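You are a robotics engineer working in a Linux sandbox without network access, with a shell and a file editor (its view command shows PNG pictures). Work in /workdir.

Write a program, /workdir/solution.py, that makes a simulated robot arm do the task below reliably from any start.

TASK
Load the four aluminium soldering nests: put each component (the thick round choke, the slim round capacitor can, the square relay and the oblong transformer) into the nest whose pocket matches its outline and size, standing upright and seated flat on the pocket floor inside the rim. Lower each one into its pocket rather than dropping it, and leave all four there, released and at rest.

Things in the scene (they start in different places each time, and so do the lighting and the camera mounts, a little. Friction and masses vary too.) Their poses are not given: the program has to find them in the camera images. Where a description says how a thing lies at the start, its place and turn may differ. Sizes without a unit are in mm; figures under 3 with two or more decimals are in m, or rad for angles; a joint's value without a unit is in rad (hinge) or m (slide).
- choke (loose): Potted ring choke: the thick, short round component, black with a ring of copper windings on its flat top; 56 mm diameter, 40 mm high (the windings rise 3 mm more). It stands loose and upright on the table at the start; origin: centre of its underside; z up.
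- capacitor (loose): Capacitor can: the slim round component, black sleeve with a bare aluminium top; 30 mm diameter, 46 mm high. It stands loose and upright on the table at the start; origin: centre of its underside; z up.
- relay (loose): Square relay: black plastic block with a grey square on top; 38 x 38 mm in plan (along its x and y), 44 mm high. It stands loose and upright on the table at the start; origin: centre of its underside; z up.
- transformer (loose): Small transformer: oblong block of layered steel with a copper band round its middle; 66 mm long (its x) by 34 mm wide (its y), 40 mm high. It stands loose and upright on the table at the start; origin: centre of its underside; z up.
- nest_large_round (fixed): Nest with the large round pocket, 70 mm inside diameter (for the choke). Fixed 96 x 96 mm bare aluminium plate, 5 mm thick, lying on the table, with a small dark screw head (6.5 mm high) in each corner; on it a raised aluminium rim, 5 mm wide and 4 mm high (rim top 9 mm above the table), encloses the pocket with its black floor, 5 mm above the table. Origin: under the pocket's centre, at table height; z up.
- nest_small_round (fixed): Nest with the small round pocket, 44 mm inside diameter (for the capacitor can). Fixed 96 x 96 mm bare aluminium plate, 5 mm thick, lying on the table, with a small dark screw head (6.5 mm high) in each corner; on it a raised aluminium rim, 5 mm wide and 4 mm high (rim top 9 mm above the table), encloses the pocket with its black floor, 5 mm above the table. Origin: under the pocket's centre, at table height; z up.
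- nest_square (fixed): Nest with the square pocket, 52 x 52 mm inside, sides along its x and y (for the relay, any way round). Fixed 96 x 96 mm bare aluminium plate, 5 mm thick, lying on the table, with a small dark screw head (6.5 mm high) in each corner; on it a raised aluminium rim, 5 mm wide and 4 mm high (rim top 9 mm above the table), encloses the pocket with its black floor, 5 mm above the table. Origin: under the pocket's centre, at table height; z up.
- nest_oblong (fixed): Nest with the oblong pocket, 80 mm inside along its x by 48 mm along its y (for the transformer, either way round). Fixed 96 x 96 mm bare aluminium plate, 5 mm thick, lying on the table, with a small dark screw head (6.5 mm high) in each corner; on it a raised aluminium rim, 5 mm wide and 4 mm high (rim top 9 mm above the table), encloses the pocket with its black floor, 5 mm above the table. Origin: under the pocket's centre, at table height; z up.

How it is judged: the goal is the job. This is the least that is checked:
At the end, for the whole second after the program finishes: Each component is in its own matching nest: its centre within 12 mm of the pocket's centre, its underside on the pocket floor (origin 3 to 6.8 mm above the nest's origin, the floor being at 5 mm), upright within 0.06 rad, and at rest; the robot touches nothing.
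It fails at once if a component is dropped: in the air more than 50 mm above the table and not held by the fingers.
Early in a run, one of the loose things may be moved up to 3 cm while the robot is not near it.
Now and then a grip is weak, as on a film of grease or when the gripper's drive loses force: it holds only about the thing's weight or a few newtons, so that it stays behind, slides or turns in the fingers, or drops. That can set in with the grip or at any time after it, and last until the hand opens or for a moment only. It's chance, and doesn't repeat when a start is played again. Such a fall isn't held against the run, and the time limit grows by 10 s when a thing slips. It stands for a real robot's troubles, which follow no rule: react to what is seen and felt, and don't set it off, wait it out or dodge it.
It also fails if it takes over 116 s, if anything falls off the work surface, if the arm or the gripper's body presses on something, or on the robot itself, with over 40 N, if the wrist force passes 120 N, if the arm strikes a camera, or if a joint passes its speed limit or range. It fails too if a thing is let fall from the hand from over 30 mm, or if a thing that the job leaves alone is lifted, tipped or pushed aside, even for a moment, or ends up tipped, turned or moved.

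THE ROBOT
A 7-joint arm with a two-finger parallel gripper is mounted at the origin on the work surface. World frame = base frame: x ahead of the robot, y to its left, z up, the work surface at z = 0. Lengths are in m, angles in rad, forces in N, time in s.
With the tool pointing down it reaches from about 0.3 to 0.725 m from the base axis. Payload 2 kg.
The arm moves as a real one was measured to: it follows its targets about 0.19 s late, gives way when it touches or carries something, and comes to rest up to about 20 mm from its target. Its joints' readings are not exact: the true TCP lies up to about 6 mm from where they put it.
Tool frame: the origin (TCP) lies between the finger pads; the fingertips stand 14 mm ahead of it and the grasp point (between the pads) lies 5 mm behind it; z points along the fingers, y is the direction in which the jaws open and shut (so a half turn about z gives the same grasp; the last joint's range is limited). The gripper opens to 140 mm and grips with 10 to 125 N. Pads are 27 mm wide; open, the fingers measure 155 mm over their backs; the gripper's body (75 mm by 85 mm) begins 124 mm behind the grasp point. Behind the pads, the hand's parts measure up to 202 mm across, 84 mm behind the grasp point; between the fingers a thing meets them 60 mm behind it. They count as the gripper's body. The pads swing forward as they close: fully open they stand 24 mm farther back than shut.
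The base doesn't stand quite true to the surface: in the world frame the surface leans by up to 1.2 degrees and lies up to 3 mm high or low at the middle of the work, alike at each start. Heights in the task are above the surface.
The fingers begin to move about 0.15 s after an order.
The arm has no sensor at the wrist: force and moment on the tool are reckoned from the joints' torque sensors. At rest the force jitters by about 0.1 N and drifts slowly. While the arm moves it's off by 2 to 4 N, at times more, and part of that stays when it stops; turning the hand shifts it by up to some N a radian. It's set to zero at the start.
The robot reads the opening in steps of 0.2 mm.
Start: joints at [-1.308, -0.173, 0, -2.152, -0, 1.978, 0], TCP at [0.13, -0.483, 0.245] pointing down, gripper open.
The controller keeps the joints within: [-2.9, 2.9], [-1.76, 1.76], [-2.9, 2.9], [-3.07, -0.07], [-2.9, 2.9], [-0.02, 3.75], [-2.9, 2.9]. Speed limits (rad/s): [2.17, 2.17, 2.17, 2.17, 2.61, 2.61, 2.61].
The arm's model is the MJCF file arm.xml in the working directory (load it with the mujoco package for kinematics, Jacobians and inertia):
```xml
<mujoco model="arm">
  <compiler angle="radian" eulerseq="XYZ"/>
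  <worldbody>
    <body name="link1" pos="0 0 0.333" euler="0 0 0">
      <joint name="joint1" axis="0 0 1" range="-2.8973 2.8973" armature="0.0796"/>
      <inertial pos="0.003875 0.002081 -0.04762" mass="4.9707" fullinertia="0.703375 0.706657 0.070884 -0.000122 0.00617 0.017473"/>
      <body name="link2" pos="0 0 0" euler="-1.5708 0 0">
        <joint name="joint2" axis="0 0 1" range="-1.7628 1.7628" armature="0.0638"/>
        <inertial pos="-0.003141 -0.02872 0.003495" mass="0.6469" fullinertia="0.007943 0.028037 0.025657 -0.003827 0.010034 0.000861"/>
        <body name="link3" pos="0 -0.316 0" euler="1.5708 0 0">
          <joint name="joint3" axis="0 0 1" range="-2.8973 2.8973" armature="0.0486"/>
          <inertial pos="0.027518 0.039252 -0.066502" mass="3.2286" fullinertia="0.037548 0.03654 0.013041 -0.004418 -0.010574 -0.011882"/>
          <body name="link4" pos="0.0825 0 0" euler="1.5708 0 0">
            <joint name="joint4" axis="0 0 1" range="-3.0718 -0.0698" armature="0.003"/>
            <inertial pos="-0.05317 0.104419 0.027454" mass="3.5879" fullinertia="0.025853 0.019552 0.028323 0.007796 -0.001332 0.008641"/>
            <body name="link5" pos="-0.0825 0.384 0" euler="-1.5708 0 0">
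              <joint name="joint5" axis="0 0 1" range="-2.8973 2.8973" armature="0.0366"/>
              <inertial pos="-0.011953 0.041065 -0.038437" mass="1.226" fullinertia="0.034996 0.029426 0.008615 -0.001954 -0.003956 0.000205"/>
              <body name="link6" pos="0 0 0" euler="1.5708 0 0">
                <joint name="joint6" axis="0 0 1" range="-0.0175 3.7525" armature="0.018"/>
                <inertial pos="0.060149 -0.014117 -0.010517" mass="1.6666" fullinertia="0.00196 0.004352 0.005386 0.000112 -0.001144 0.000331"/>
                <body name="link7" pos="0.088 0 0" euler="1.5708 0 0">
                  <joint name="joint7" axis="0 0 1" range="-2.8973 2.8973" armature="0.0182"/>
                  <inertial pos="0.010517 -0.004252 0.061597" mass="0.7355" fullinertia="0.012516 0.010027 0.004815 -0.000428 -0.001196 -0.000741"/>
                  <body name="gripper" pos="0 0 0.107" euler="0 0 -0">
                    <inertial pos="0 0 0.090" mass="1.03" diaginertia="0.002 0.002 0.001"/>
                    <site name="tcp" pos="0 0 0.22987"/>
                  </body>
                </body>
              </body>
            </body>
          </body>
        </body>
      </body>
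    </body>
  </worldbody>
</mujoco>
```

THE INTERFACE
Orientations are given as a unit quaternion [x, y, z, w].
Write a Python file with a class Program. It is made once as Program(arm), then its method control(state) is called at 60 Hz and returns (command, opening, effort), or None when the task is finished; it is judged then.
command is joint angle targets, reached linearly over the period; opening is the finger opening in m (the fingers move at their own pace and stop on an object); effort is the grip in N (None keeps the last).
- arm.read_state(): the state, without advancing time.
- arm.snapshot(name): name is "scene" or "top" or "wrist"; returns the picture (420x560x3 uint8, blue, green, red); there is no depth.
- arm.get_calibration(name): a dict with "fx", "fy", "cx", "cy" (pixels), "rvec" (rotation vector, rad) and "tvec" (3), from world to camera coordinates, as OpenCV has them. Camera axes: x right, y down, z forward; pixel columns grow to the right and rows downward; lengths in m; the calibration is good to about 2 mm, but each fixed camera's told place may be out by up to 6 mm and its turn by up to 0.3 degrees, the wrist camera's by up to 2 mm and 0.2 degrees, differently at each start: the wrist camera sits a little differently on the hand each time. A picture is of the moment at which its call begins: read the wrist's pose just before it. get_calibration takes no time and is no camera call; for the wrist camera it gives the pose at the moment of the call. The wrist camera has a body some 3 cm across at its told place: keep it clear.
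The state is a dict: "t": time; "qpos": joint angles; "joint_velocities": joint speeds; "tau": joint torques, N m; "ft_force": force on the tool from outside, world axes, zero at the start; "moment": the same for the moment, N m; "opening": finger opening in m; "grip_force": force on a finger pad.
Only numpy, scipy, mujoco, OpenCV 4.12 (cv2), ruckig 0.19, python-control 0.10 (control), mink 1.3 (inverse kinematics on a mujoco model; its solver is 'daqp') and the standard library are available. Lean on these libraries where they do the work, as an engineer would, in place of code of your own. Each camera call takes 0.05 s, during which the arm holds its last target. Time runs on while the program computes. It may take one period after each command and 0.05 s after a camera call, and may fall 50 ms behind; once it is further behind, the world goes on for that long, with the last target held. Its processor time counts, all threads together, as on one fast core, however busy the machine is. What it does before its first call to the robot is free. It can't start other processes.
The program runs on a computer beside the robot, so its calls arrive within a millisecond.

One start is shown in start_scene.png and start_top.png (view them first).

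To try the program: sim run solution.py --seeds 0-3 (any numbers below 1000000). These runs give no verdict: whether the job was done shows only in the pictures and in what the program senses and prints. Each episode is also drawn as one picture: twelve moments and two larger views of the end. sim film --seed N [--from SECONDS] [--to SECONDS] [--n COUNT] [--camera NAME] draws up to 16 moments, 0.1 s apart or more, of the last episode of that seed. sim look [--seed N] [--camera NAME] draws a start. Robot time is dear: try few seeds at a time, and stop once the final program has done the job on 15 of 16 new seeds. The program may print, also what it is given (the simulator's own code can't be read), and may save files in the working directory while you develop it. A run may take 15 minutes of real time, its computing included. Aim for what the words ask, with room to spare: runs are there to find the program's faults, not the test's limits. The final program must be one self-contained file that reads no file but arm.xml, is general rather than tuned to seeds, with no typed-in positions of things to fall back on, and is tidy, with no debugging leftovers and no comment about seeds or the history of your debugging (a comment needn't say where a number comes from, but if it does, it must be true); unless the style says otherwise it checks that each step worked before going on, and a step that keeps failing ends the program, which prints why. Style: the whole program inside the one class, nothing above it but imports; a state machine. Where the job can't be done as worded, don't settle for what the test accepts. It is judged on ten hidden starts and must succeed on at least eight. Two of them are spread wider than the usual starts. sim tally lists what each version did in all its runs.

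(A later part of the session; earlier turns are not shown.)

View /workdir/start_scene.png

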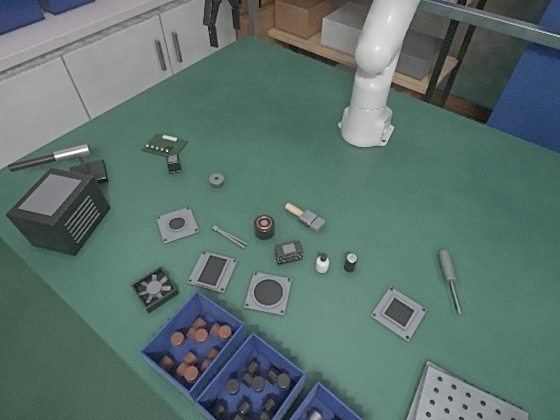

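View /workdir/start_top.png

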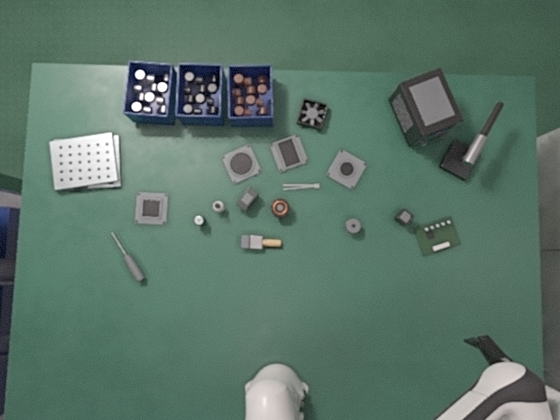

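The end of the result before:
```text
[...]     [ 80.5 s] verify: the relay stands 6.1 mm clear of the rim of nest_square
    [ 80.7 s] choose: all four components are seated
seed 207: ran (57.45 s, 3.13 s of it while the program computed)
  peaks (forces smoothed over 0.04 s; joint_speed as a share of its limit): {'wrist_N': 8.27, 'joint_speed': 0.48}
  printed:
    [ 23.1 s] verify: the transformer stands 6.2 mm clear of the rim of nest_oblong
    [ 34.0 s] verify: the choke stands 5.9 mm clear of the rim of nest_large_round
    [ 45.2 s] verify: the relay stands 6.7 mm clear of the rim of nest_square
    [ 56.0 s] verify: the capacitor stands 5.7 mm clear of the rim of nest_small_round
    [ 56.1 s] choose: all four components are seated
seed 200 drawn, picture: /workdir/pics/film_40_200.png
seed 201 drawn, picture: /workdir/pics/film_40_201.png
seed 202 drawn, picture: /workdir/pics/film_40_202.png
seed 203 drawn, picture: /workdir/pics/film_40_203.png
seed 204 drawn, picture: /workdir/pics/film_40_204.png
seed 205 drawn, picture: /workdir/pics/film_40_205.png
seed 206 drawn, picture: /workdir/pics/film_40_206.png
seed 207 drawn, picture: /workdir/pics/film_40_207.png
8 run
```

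```bash
cd /workdir; sim film --seed 203 --from 28.2 --to 35.2 --n 6 --camera wrist; sim film --seed 206 --from 35.9 --to 44.9 --n 6 --camera wrist; sim run solution.py --seeds 208-215
```

```text
picture: /workdir/pics/part_3_203.png
picture: /workdir/pics/part_4_206.png
seed 208: ran (67.29 s, 3.98 s of it while the program computed)
  peaks (forces smoothed over 0.04 s; joint_speed as a share of its limit): {'wrist_N': 8.36, 'joint_speed': 0.64}
  printed:
    [ 28.1 s] verify: the capacitor stands 6.3 mm clear of the rim of nest_small_round
    [ 40.8 s] verify: the transformer stands 5.4 mm clear of the rim of nest_oblong
    [ 52.4 s] verify: the relay stands 5.7 mm clear of the rim of nest_square
    [ 65.8 s] verify: the choke stands 6.1 mm clear of the rim of nest_large_round
    [ 66.0 s] choose: all four components are seated
seed 209: ran (62.11 s, 3.26 s of it while the program computed)
  peaks (forces smoothed over 0.04 s; joint_speed as a share of its limit): {'wrist_N': 9.23, 'joint_speed': 0.65}
  printed:
    [ 23.4 s] verify: the capacitor stands 5.2 mm clear of the rim of nest_small_round
    [ 34.6 s] verify: the choke stands 6.7 mm clear of the rim of nest_large_round
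    [ 49.0 s] verify: the transformer stands 5.1 mm clear of the rim of nest_oblong
    [ 60.5 s] verify: the relay stands 5.3 mm clear of the rim of nest_square
    [ 60.8 s] choose: all four components are seated
seed 210: ran (62.43 s, 3.67 s of it while the program computed)
  peaks (forces smoothed over 0.04 s; joint_speed as a share of its limit): {'wrist_N': 7.95, 'joint_speed': 0.62}
  printed:
    [ 24.5 s] verify: the capacitor stands 5.3 mm clear of the rim of nest_small_round
    [ 36.1 s] verify: the relay stands 5.9 mm clear of the rim of nest_square
    [ 48.9 s] verify: the transformer stands 6.4 mm clear of the rim of nest_oblong
    [ 60.9 s] verify: the choke stands 6.0 mm clear of the rim of nest_large_round
    [ 61.1 s] choose: all four components are seated
seed 211: ran (58.33 s, 3.08 s of it while the program computed)
  peaks (forces smoothed over 0.04 s; joint_speed as a share of its limit): {'wrist_N': 9.33, 'joint_speed': 0.48}
  printed:
    [ 22.4 s] verify: the transformer stands 5.6 mm clear of the rim of nest_oblong
    [ 35.6 s] verify: the relay stands 6.1 mm clear of the rim of nest_square
    [ 46.1 s] verify: the choke stands 5.7 mm clear of the rim of nest_large_round
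    [ 56.8 s] verify: the capacitor stands 5.8 mm clear of the rim of nest_small_round
    [ 57.0 s] choose: all four components are seated
seed 212: ran (72.25 s, 3.33 s of it while the program computed)
  peaks (forces smoothed over 0.04 s; joint_speed as a share of its limit): {'wrist_N': 8.23, 'joint_speed': 0.52}
  printed:
    [ 24.5 s] verify: the choke stands 6.2 mm clear of the rim of nest_large_round
    [ 36.5 s] verify: the transformer stands 5.8 mm clear of the rim of nest_oblong
    [ 50.5 s] verify: the relay stands 6.0 mm clear of the rim of nest_square
    [ 55.8 s] carry: the grip on the capacitor weakened
    [ 70.7 s] verify: the capacitor stands 6.5 mm clear of the rim of nest_small_round
    [ 71.0 s] choose: all four components are seated
seed 213: ran (82.17 s, 3.28 s of it while the program computed)
  peaks (forces smoothed over 0.04 s; joint_speed as a share of its limit): {'wrist_N': 7.92, 'joint_speed': 0.49}
  printed:
    [ 24.3 s] verify: the capacitor stands 5.5 mm clear of the rim of nest_small_round
    [ 36.5 s] verify: the choke stands 6.6 mm clear of the rim of nest_large_round
    [ 48.5 s] verify: the transformer stands 4.6 mm clear of the rim of nest_oblong
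    [ 58.2 s] carry: the grip on the relay weakened
    [ 67.0 s] carry: the grip on the relay weakened
    [ 80.6 s] verify: the relay stands 6.4 mm clear of the rim of nest_square
    [ 80.9 s] choose: all four components are seated
seed 214: ran (72.93 s, 4.44 s of it while the program computed)
  peaks (forces smoothed over 0.04 s; joint_speed as a share of its limit): {'wrist_N': 8.47, 'joint_speed': 0.48}
  printed:
    [ 10.1 s] survey: can't find nest_large_round standing upright
    [ 35.5 s] verify: the choke stands 5.6 mm clear of the rim of nest_large_round
    [ 48.5 s] verify: the relay stands 6.4 mm clear of the rim of nest_square
    [ 59.4 s] verify: the transformer stands 6.0 mm clear of the rim of nest_oblong
    [ 71.5 s] verify: the capacitor stands 5.6 mm clear of the rim of nest_small_round
    [ 71.6 s] choose: all four components are seated
seed 215: ran (76.43 s, 3.06 s of it while the program computed)
  peaks (forces smoothed over 0.04 s; joint_speed as a share of its limit): {'wrist_N': 9.49, 'joint_speed': 0.48}
  printed:
    [ 24.1 s] verify: the choke stands 6.5 mm clear of the rim of nest_large_round
    [ 40.8 s] verify: the transformer stands 5.8 mm clear of the rim of nest_oblong
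    [ 52.4 s] lower: the relay slipped or caught the rim (hand 4.7 mm high)
    [ 62.1 s] verify: the relay stands 5.6 mm clear of the rim of nest_square
    [ 75.0 s] verify: the capacitor stands 5.8 mm clear of the rim of nest_small_round
    [ 75.1 s] choose: all four components are seated
seed 208 drawn, picture: /workdir/pics/film_48_208.png
seed 209 drawn, picture: /workdir/pics/film_48_209.png
seed 210 drawn, picture: /workdir/pics/film_48_210.png
seed 211 drawn, picture: /workdir/pics/film_48_211.png
seed 212 drawn, picture: /workdir/pics/film_48_212.png
seed 213 drawn, picture: /workdir/pics/film_48_213.png
seed 214 drawn, picture: /workdir/pics/film_48_214.png
seed 215 drawn, picture: /workdir/pics/film_48_215.png
8 run
```

```bash
cd /workdir; sim film --seed 215 --from 45.2 --to 54.2 --n 6 --camera wrist; python -c "
import cv2,numpy as np,glob
I=[cv2.imread(glob.glob(f'pics/part_*_{s}.png')[0]) for s in (203,206,215)];print([i.shape for i in I])
R=[]
for i in I:
    n=3 if i.shape[1]/i.shape[0]>1.5 else 2;w=i.shape[1]//n;h=w*3//4
    R.append(np.hstack([cv2.resize(i[r*h+int(.3*h):r*h+int(.75*h),c*w+int(.33*w):c*w+int(.67*w)],(320,320),interpolation=cv2.INTER_CUBIC) for r in range(6//n) for c in range(n)]))
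cv2.imwrite('m2.png',np.vstack(R))
for k,a in enumerate((200,208)):
    I=[cv2.imread(glob.glob(f'pics/film_*_{s}.png')[0])[675:] for s in range(a,a+8)]
    cv2.imwrite(f'e{k}.png',cv2.resize(np.vstack([np.hstack(I[i:i+2]) for i in range(0,8,2)]),None,fx=.82,fy=.82,interpolation=cv2.INTER_AREA))
"; for s in $(seq 200 215); do sim look --seed $s --camera top; done > looks.txt; sim tally
```

View /workdir/m2.png

View /workdir/e0.png

View /workdir/e1.png

```text
picture: /workdir/pics/part_5_215.png
[(600, 1200, 3), (600, 1200, 3), (600, 1200, 3)]
version 1, dev/probe0.py: 1 runs, on seeds 1; peak wrist force 0 N, highest fall 0 mm, largest shift of a thing to be left alone 0 mm
version 2, dev/probe1.py: 1 runs, on seeds 1; peak wrist force 3 N, highest fall 0 mm, largest shift of a thing to be left alone 0 mm
version 3, dev/probe2.py: 4 runs, on seeds 2-5; peak wrist force 4 N, highest fall 0 mm, largest shift of a thing to be left alone 0 mm
version 4, run.py: 1 runs, on seeds 2; peak wrist force 16 N, highest fall 0 mm, largest shift of a thing to be left alone 0 mm
version 5, run.py: 6 runs, on seeds 5-10; peak wrist force 8 N, highest fall 0 mm, largest shift of a thing to be left alone 0 mm
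version 6, run.py: 6 runs, on seeds 10-15; peak wrist force 9 N, highest fall 0 mm, largest shift of a thing to be left alone 0 mm
version 7, run_drop.py: 2 runs, on seeds 16-17; peak wrist force 8 N, highest fall 32 mm, largest shift of a thing to be left alone 0 mm
version 8, run_drop.py: 2 runs, on seeds 10,12; peak wrist force 11 N, highest fall 30 mm, largest shift of a thing to be left alone 0 mm
version 9, run_drop.py: 1 runs, on seeds 8; peak wrist force 8 N, highest fall 0 mm, largest shift of a thing to be left alone 0 mm
version 10, solution.py: 8 runs, on seeds 100-107; peak wrist force 9 N, highest fall 0 mm, largest shift of a thing to be left alone 0 mm
version 11, solution.py as it stands: 16 runs, on seeds 200-215; peak wrist force 10 N, highest fall 0 mm, largest shift of a thing to be left alone 0 mm
```

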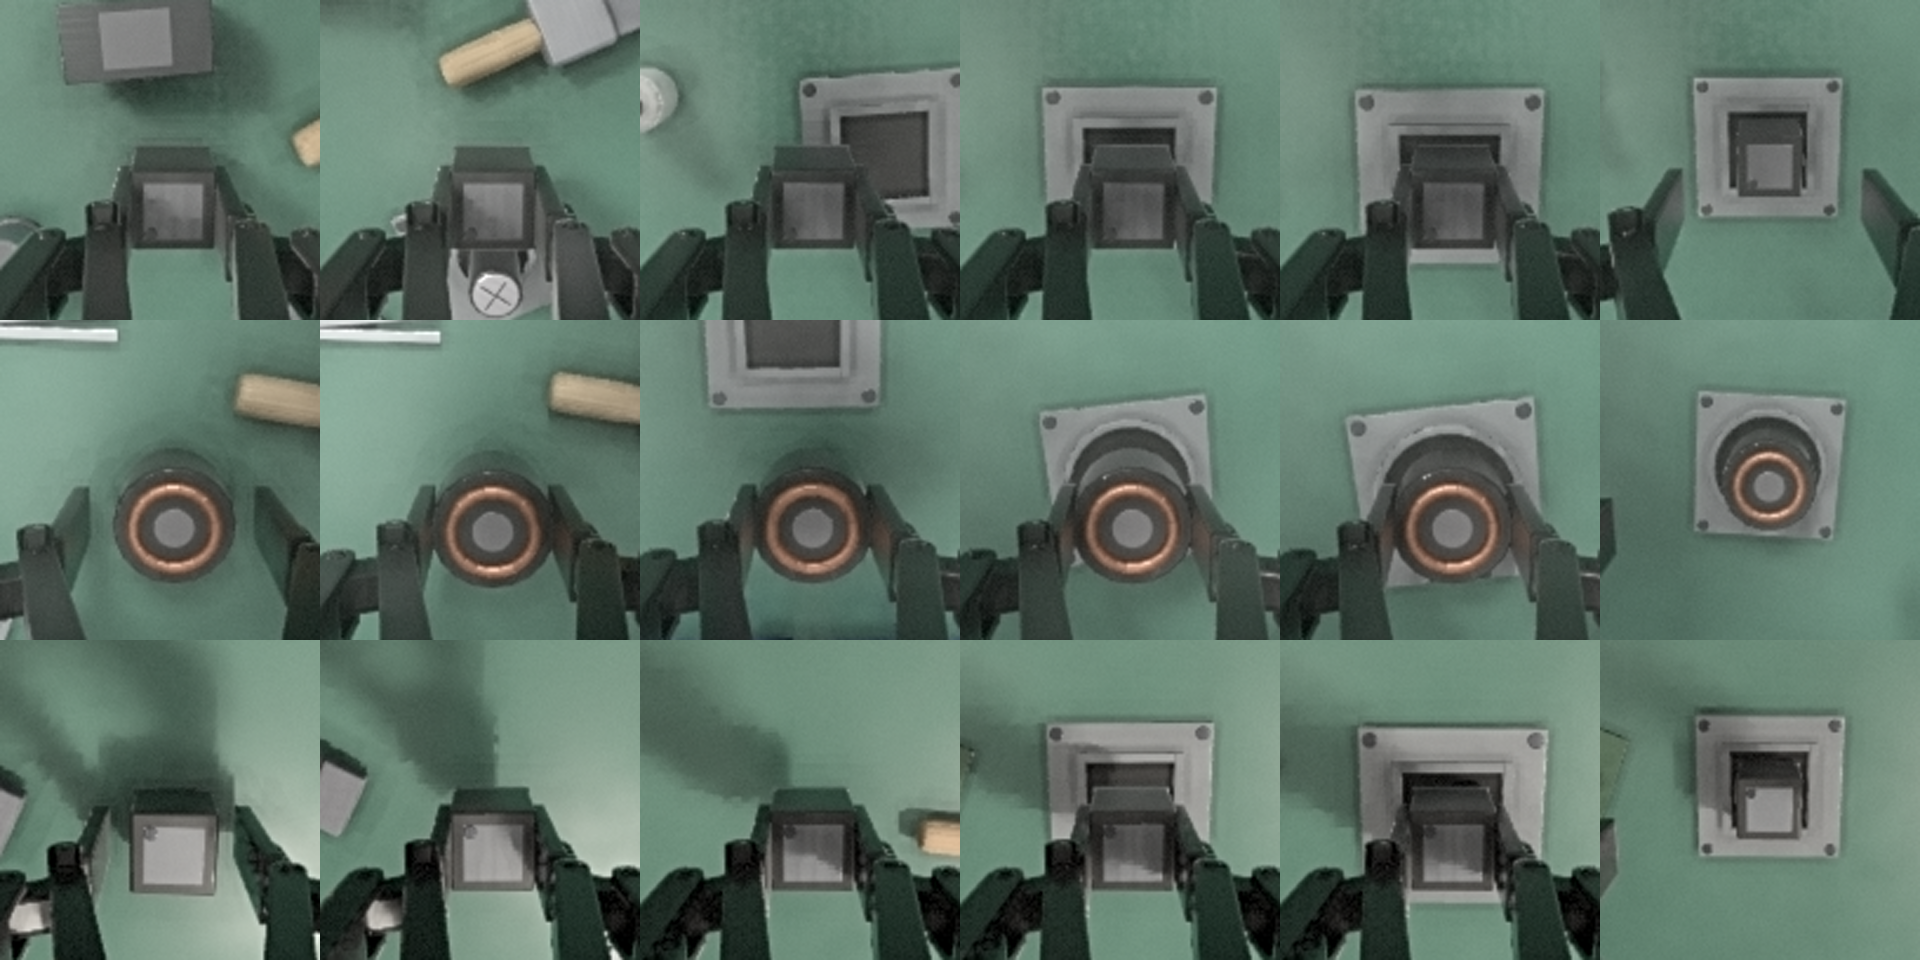

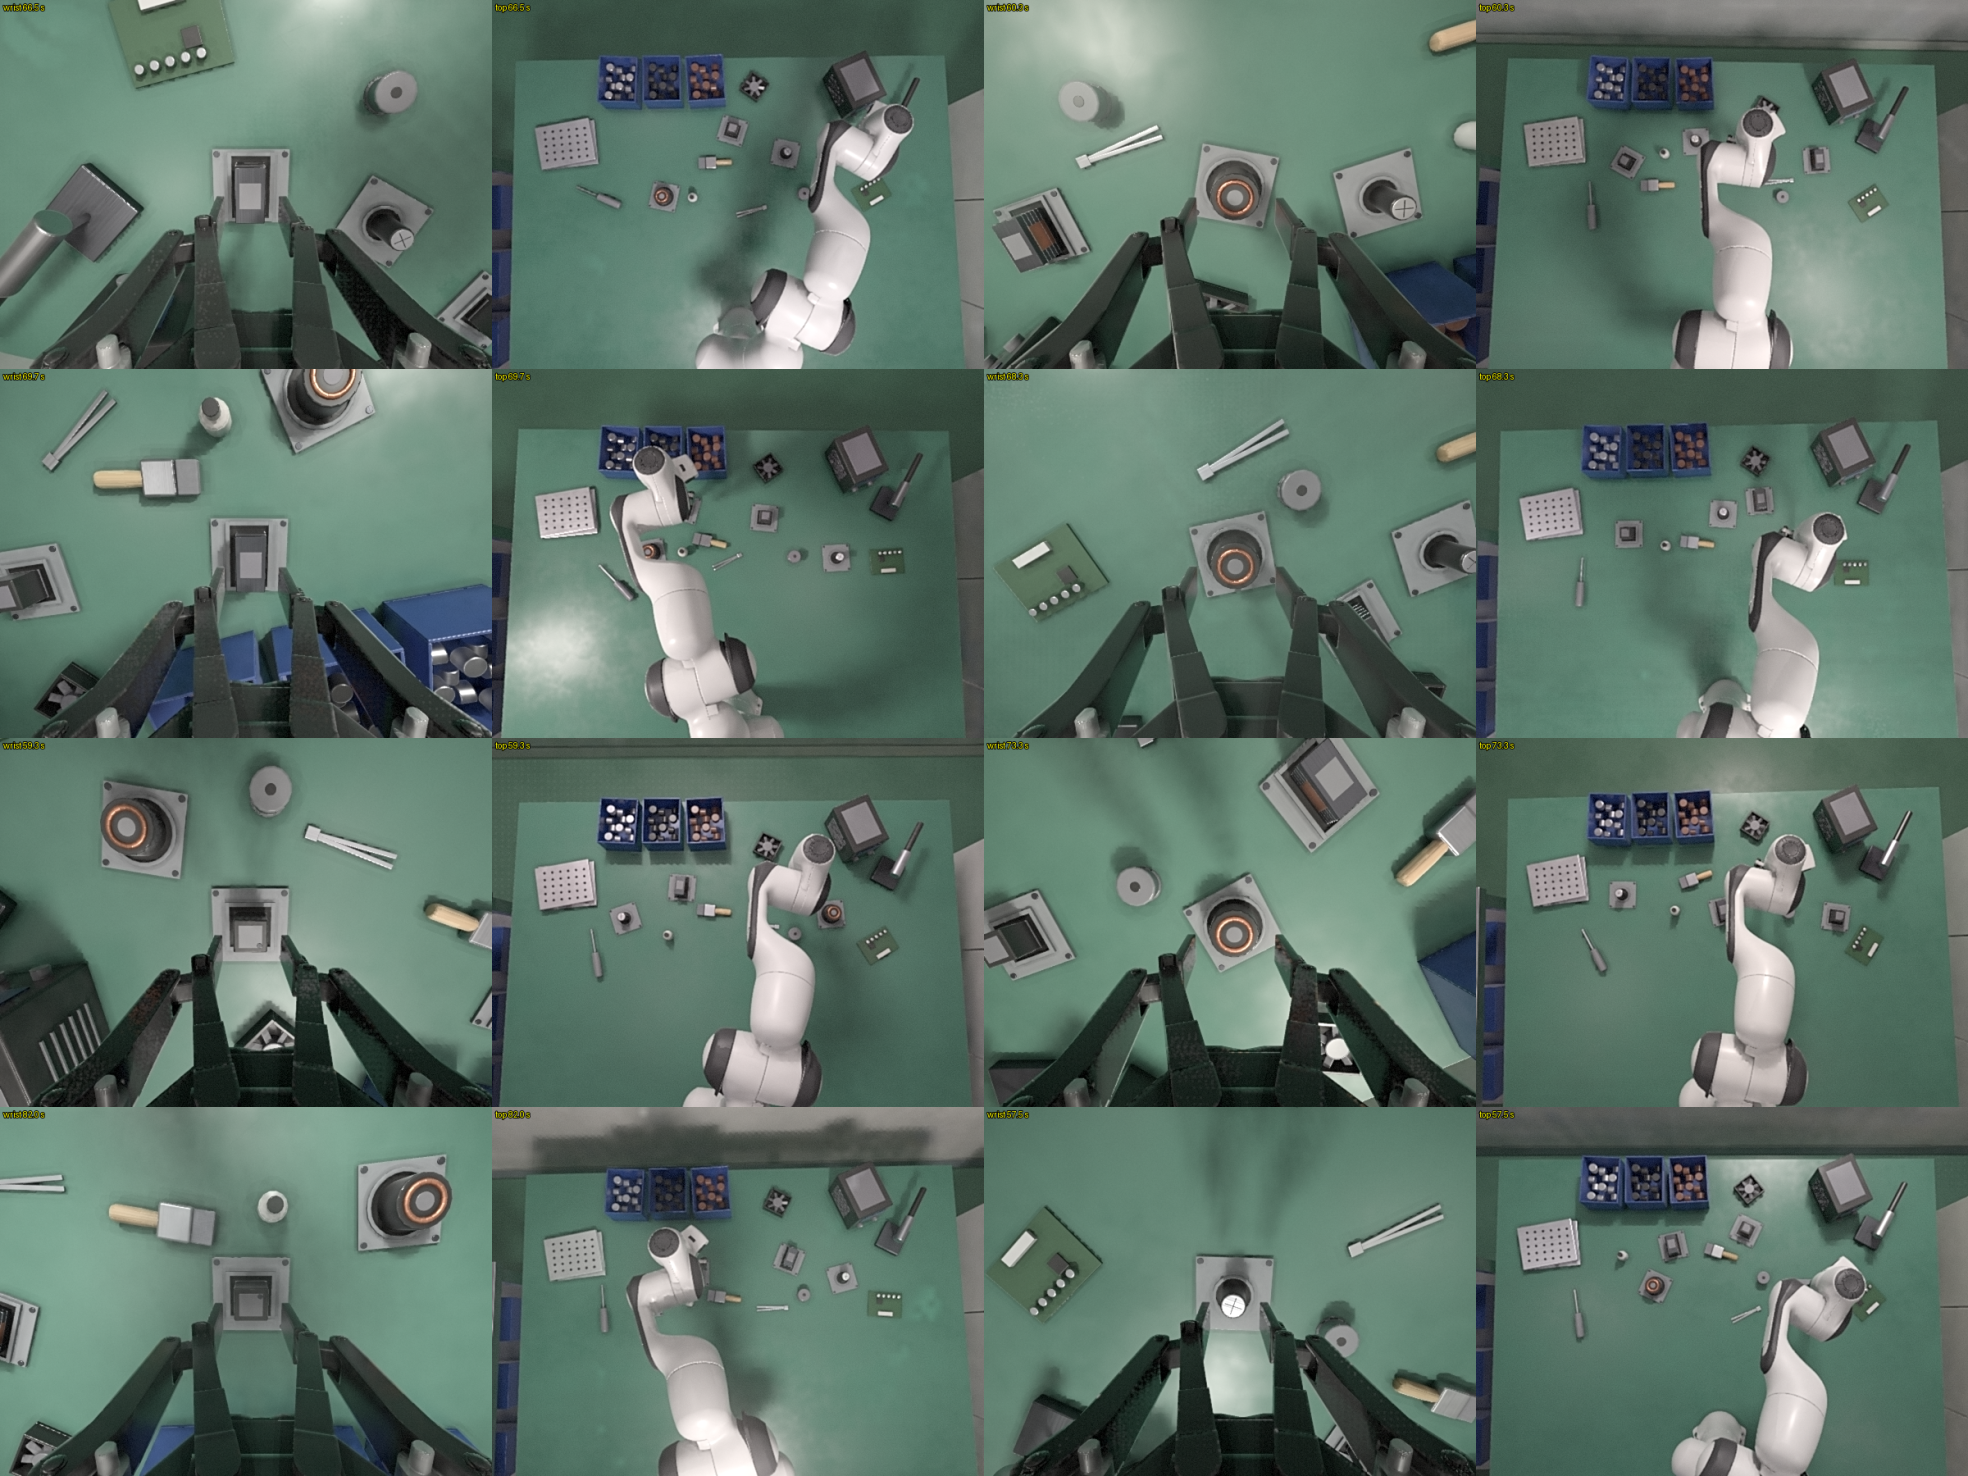

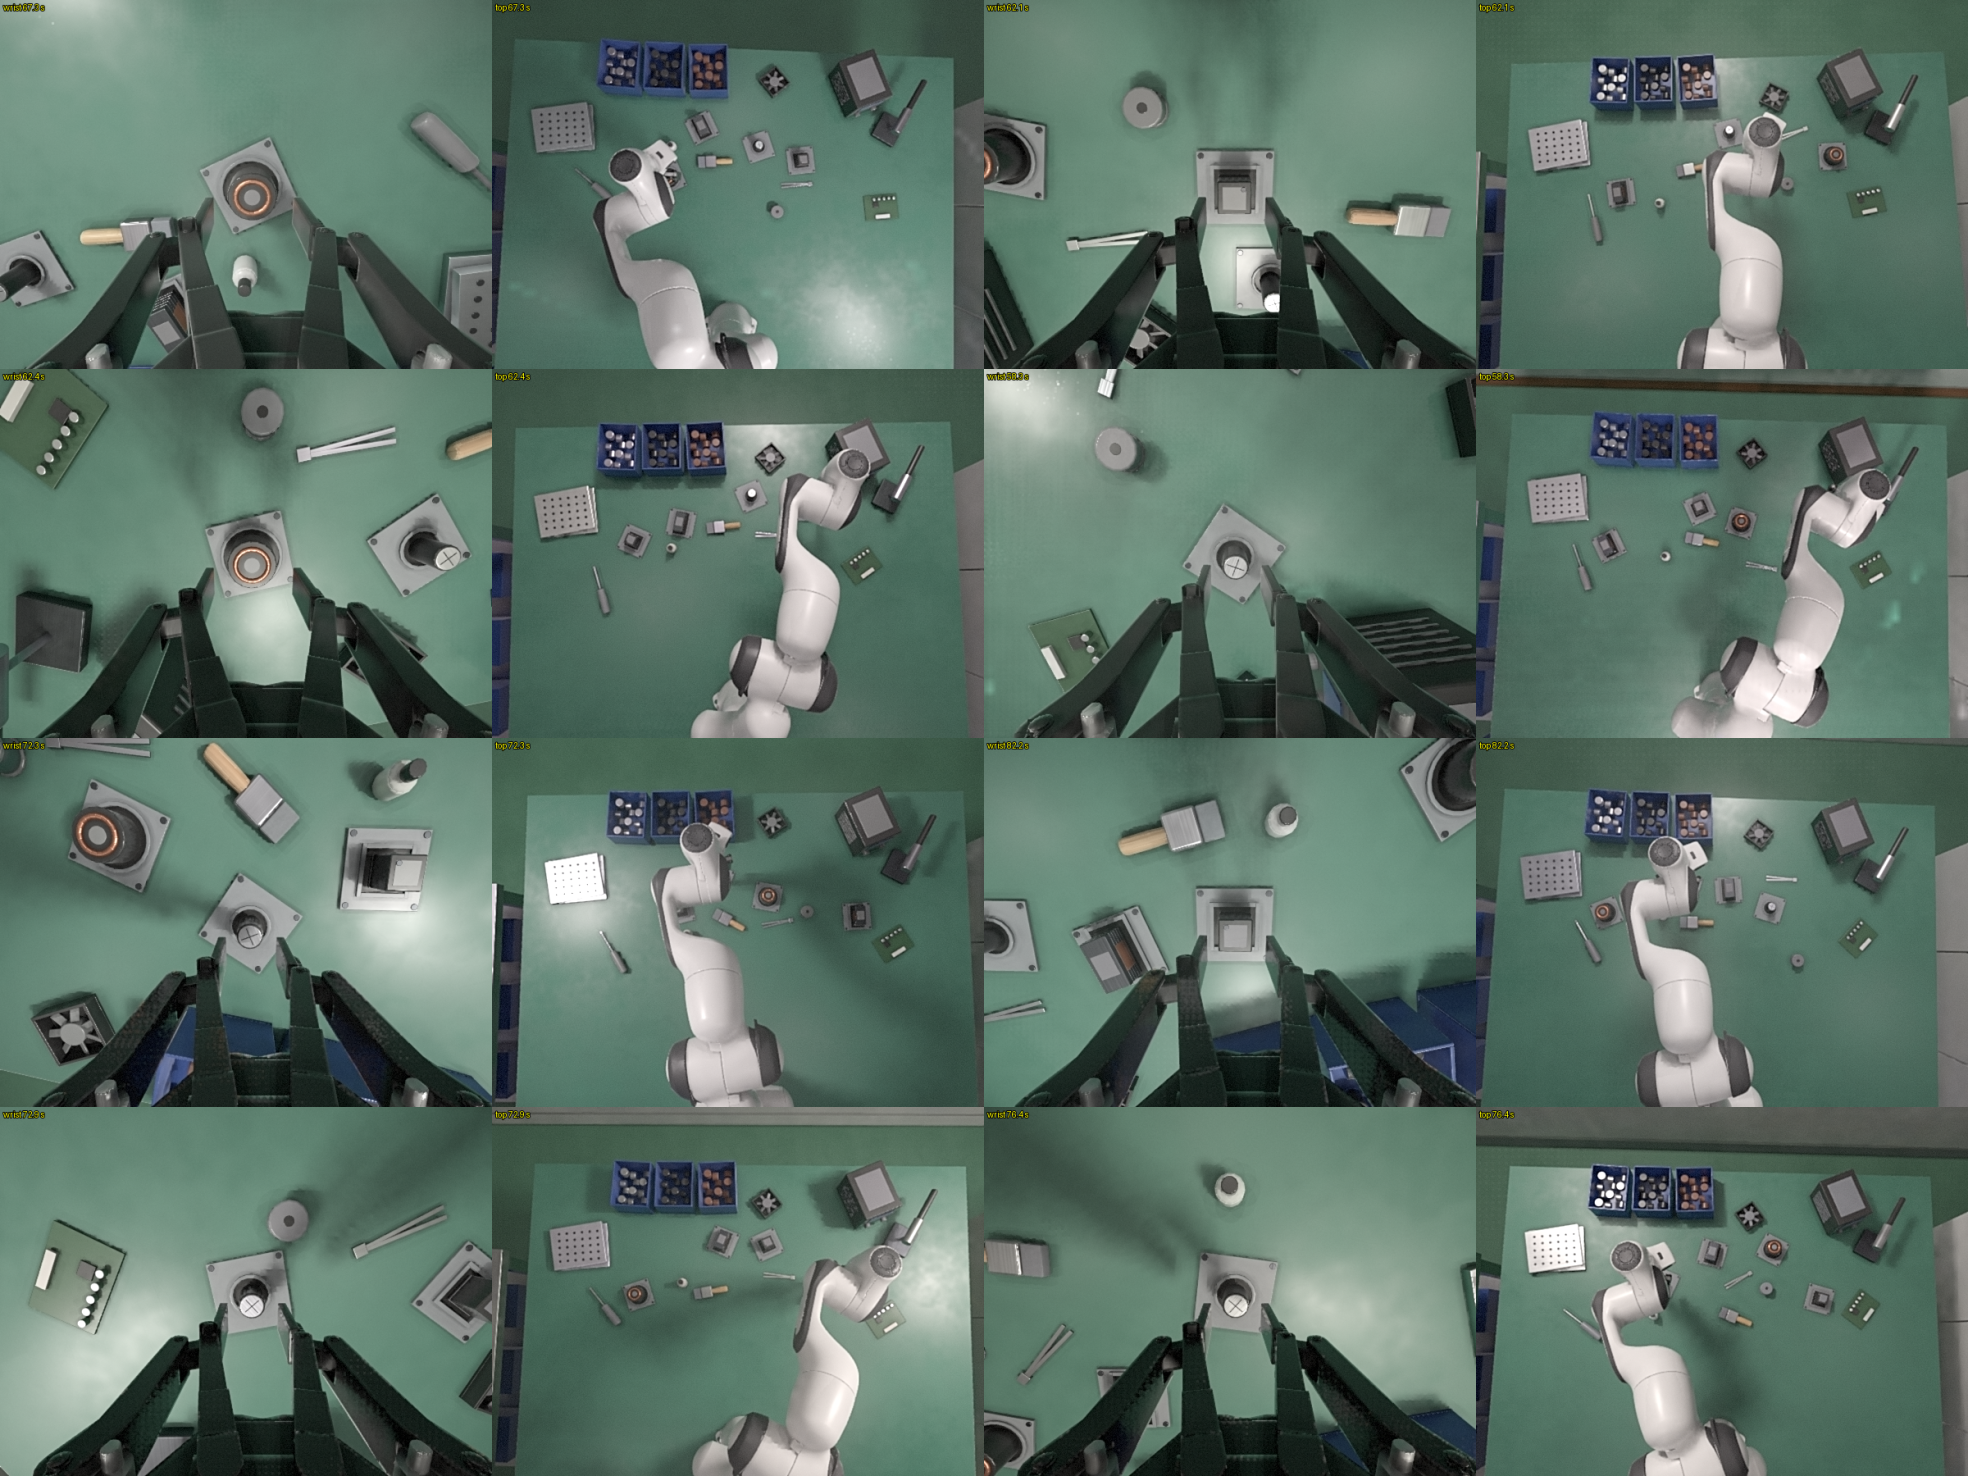

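```bash
cd /workdir; rm -rf run.py run_drop.py m*.png d.png e?.png looks.txt data dev __pycache__; ls; head -12 solution.py; grep -n -i -E 'seed|debug|pickle|open\(' solution.py; sim tally | tail -1
```

```text
arm.xml
pics
solution.py
start_scene.png
start_top.png
import cv2
import mink
import mujoco
import numpy as np
import ruckig
from scipy import interpolate, ndimage, sparse
from scipy.spatial.transform import Rotation


class Program:
    """Loads four components into their soldering nests, guided by the wrist camera.

version 11, solution.py as it stands: 16 runs, on seeds 200-215; peak wrist force 10 N, highest fall 0 mm, largest shift of a thing to be left alone 0 mm
```

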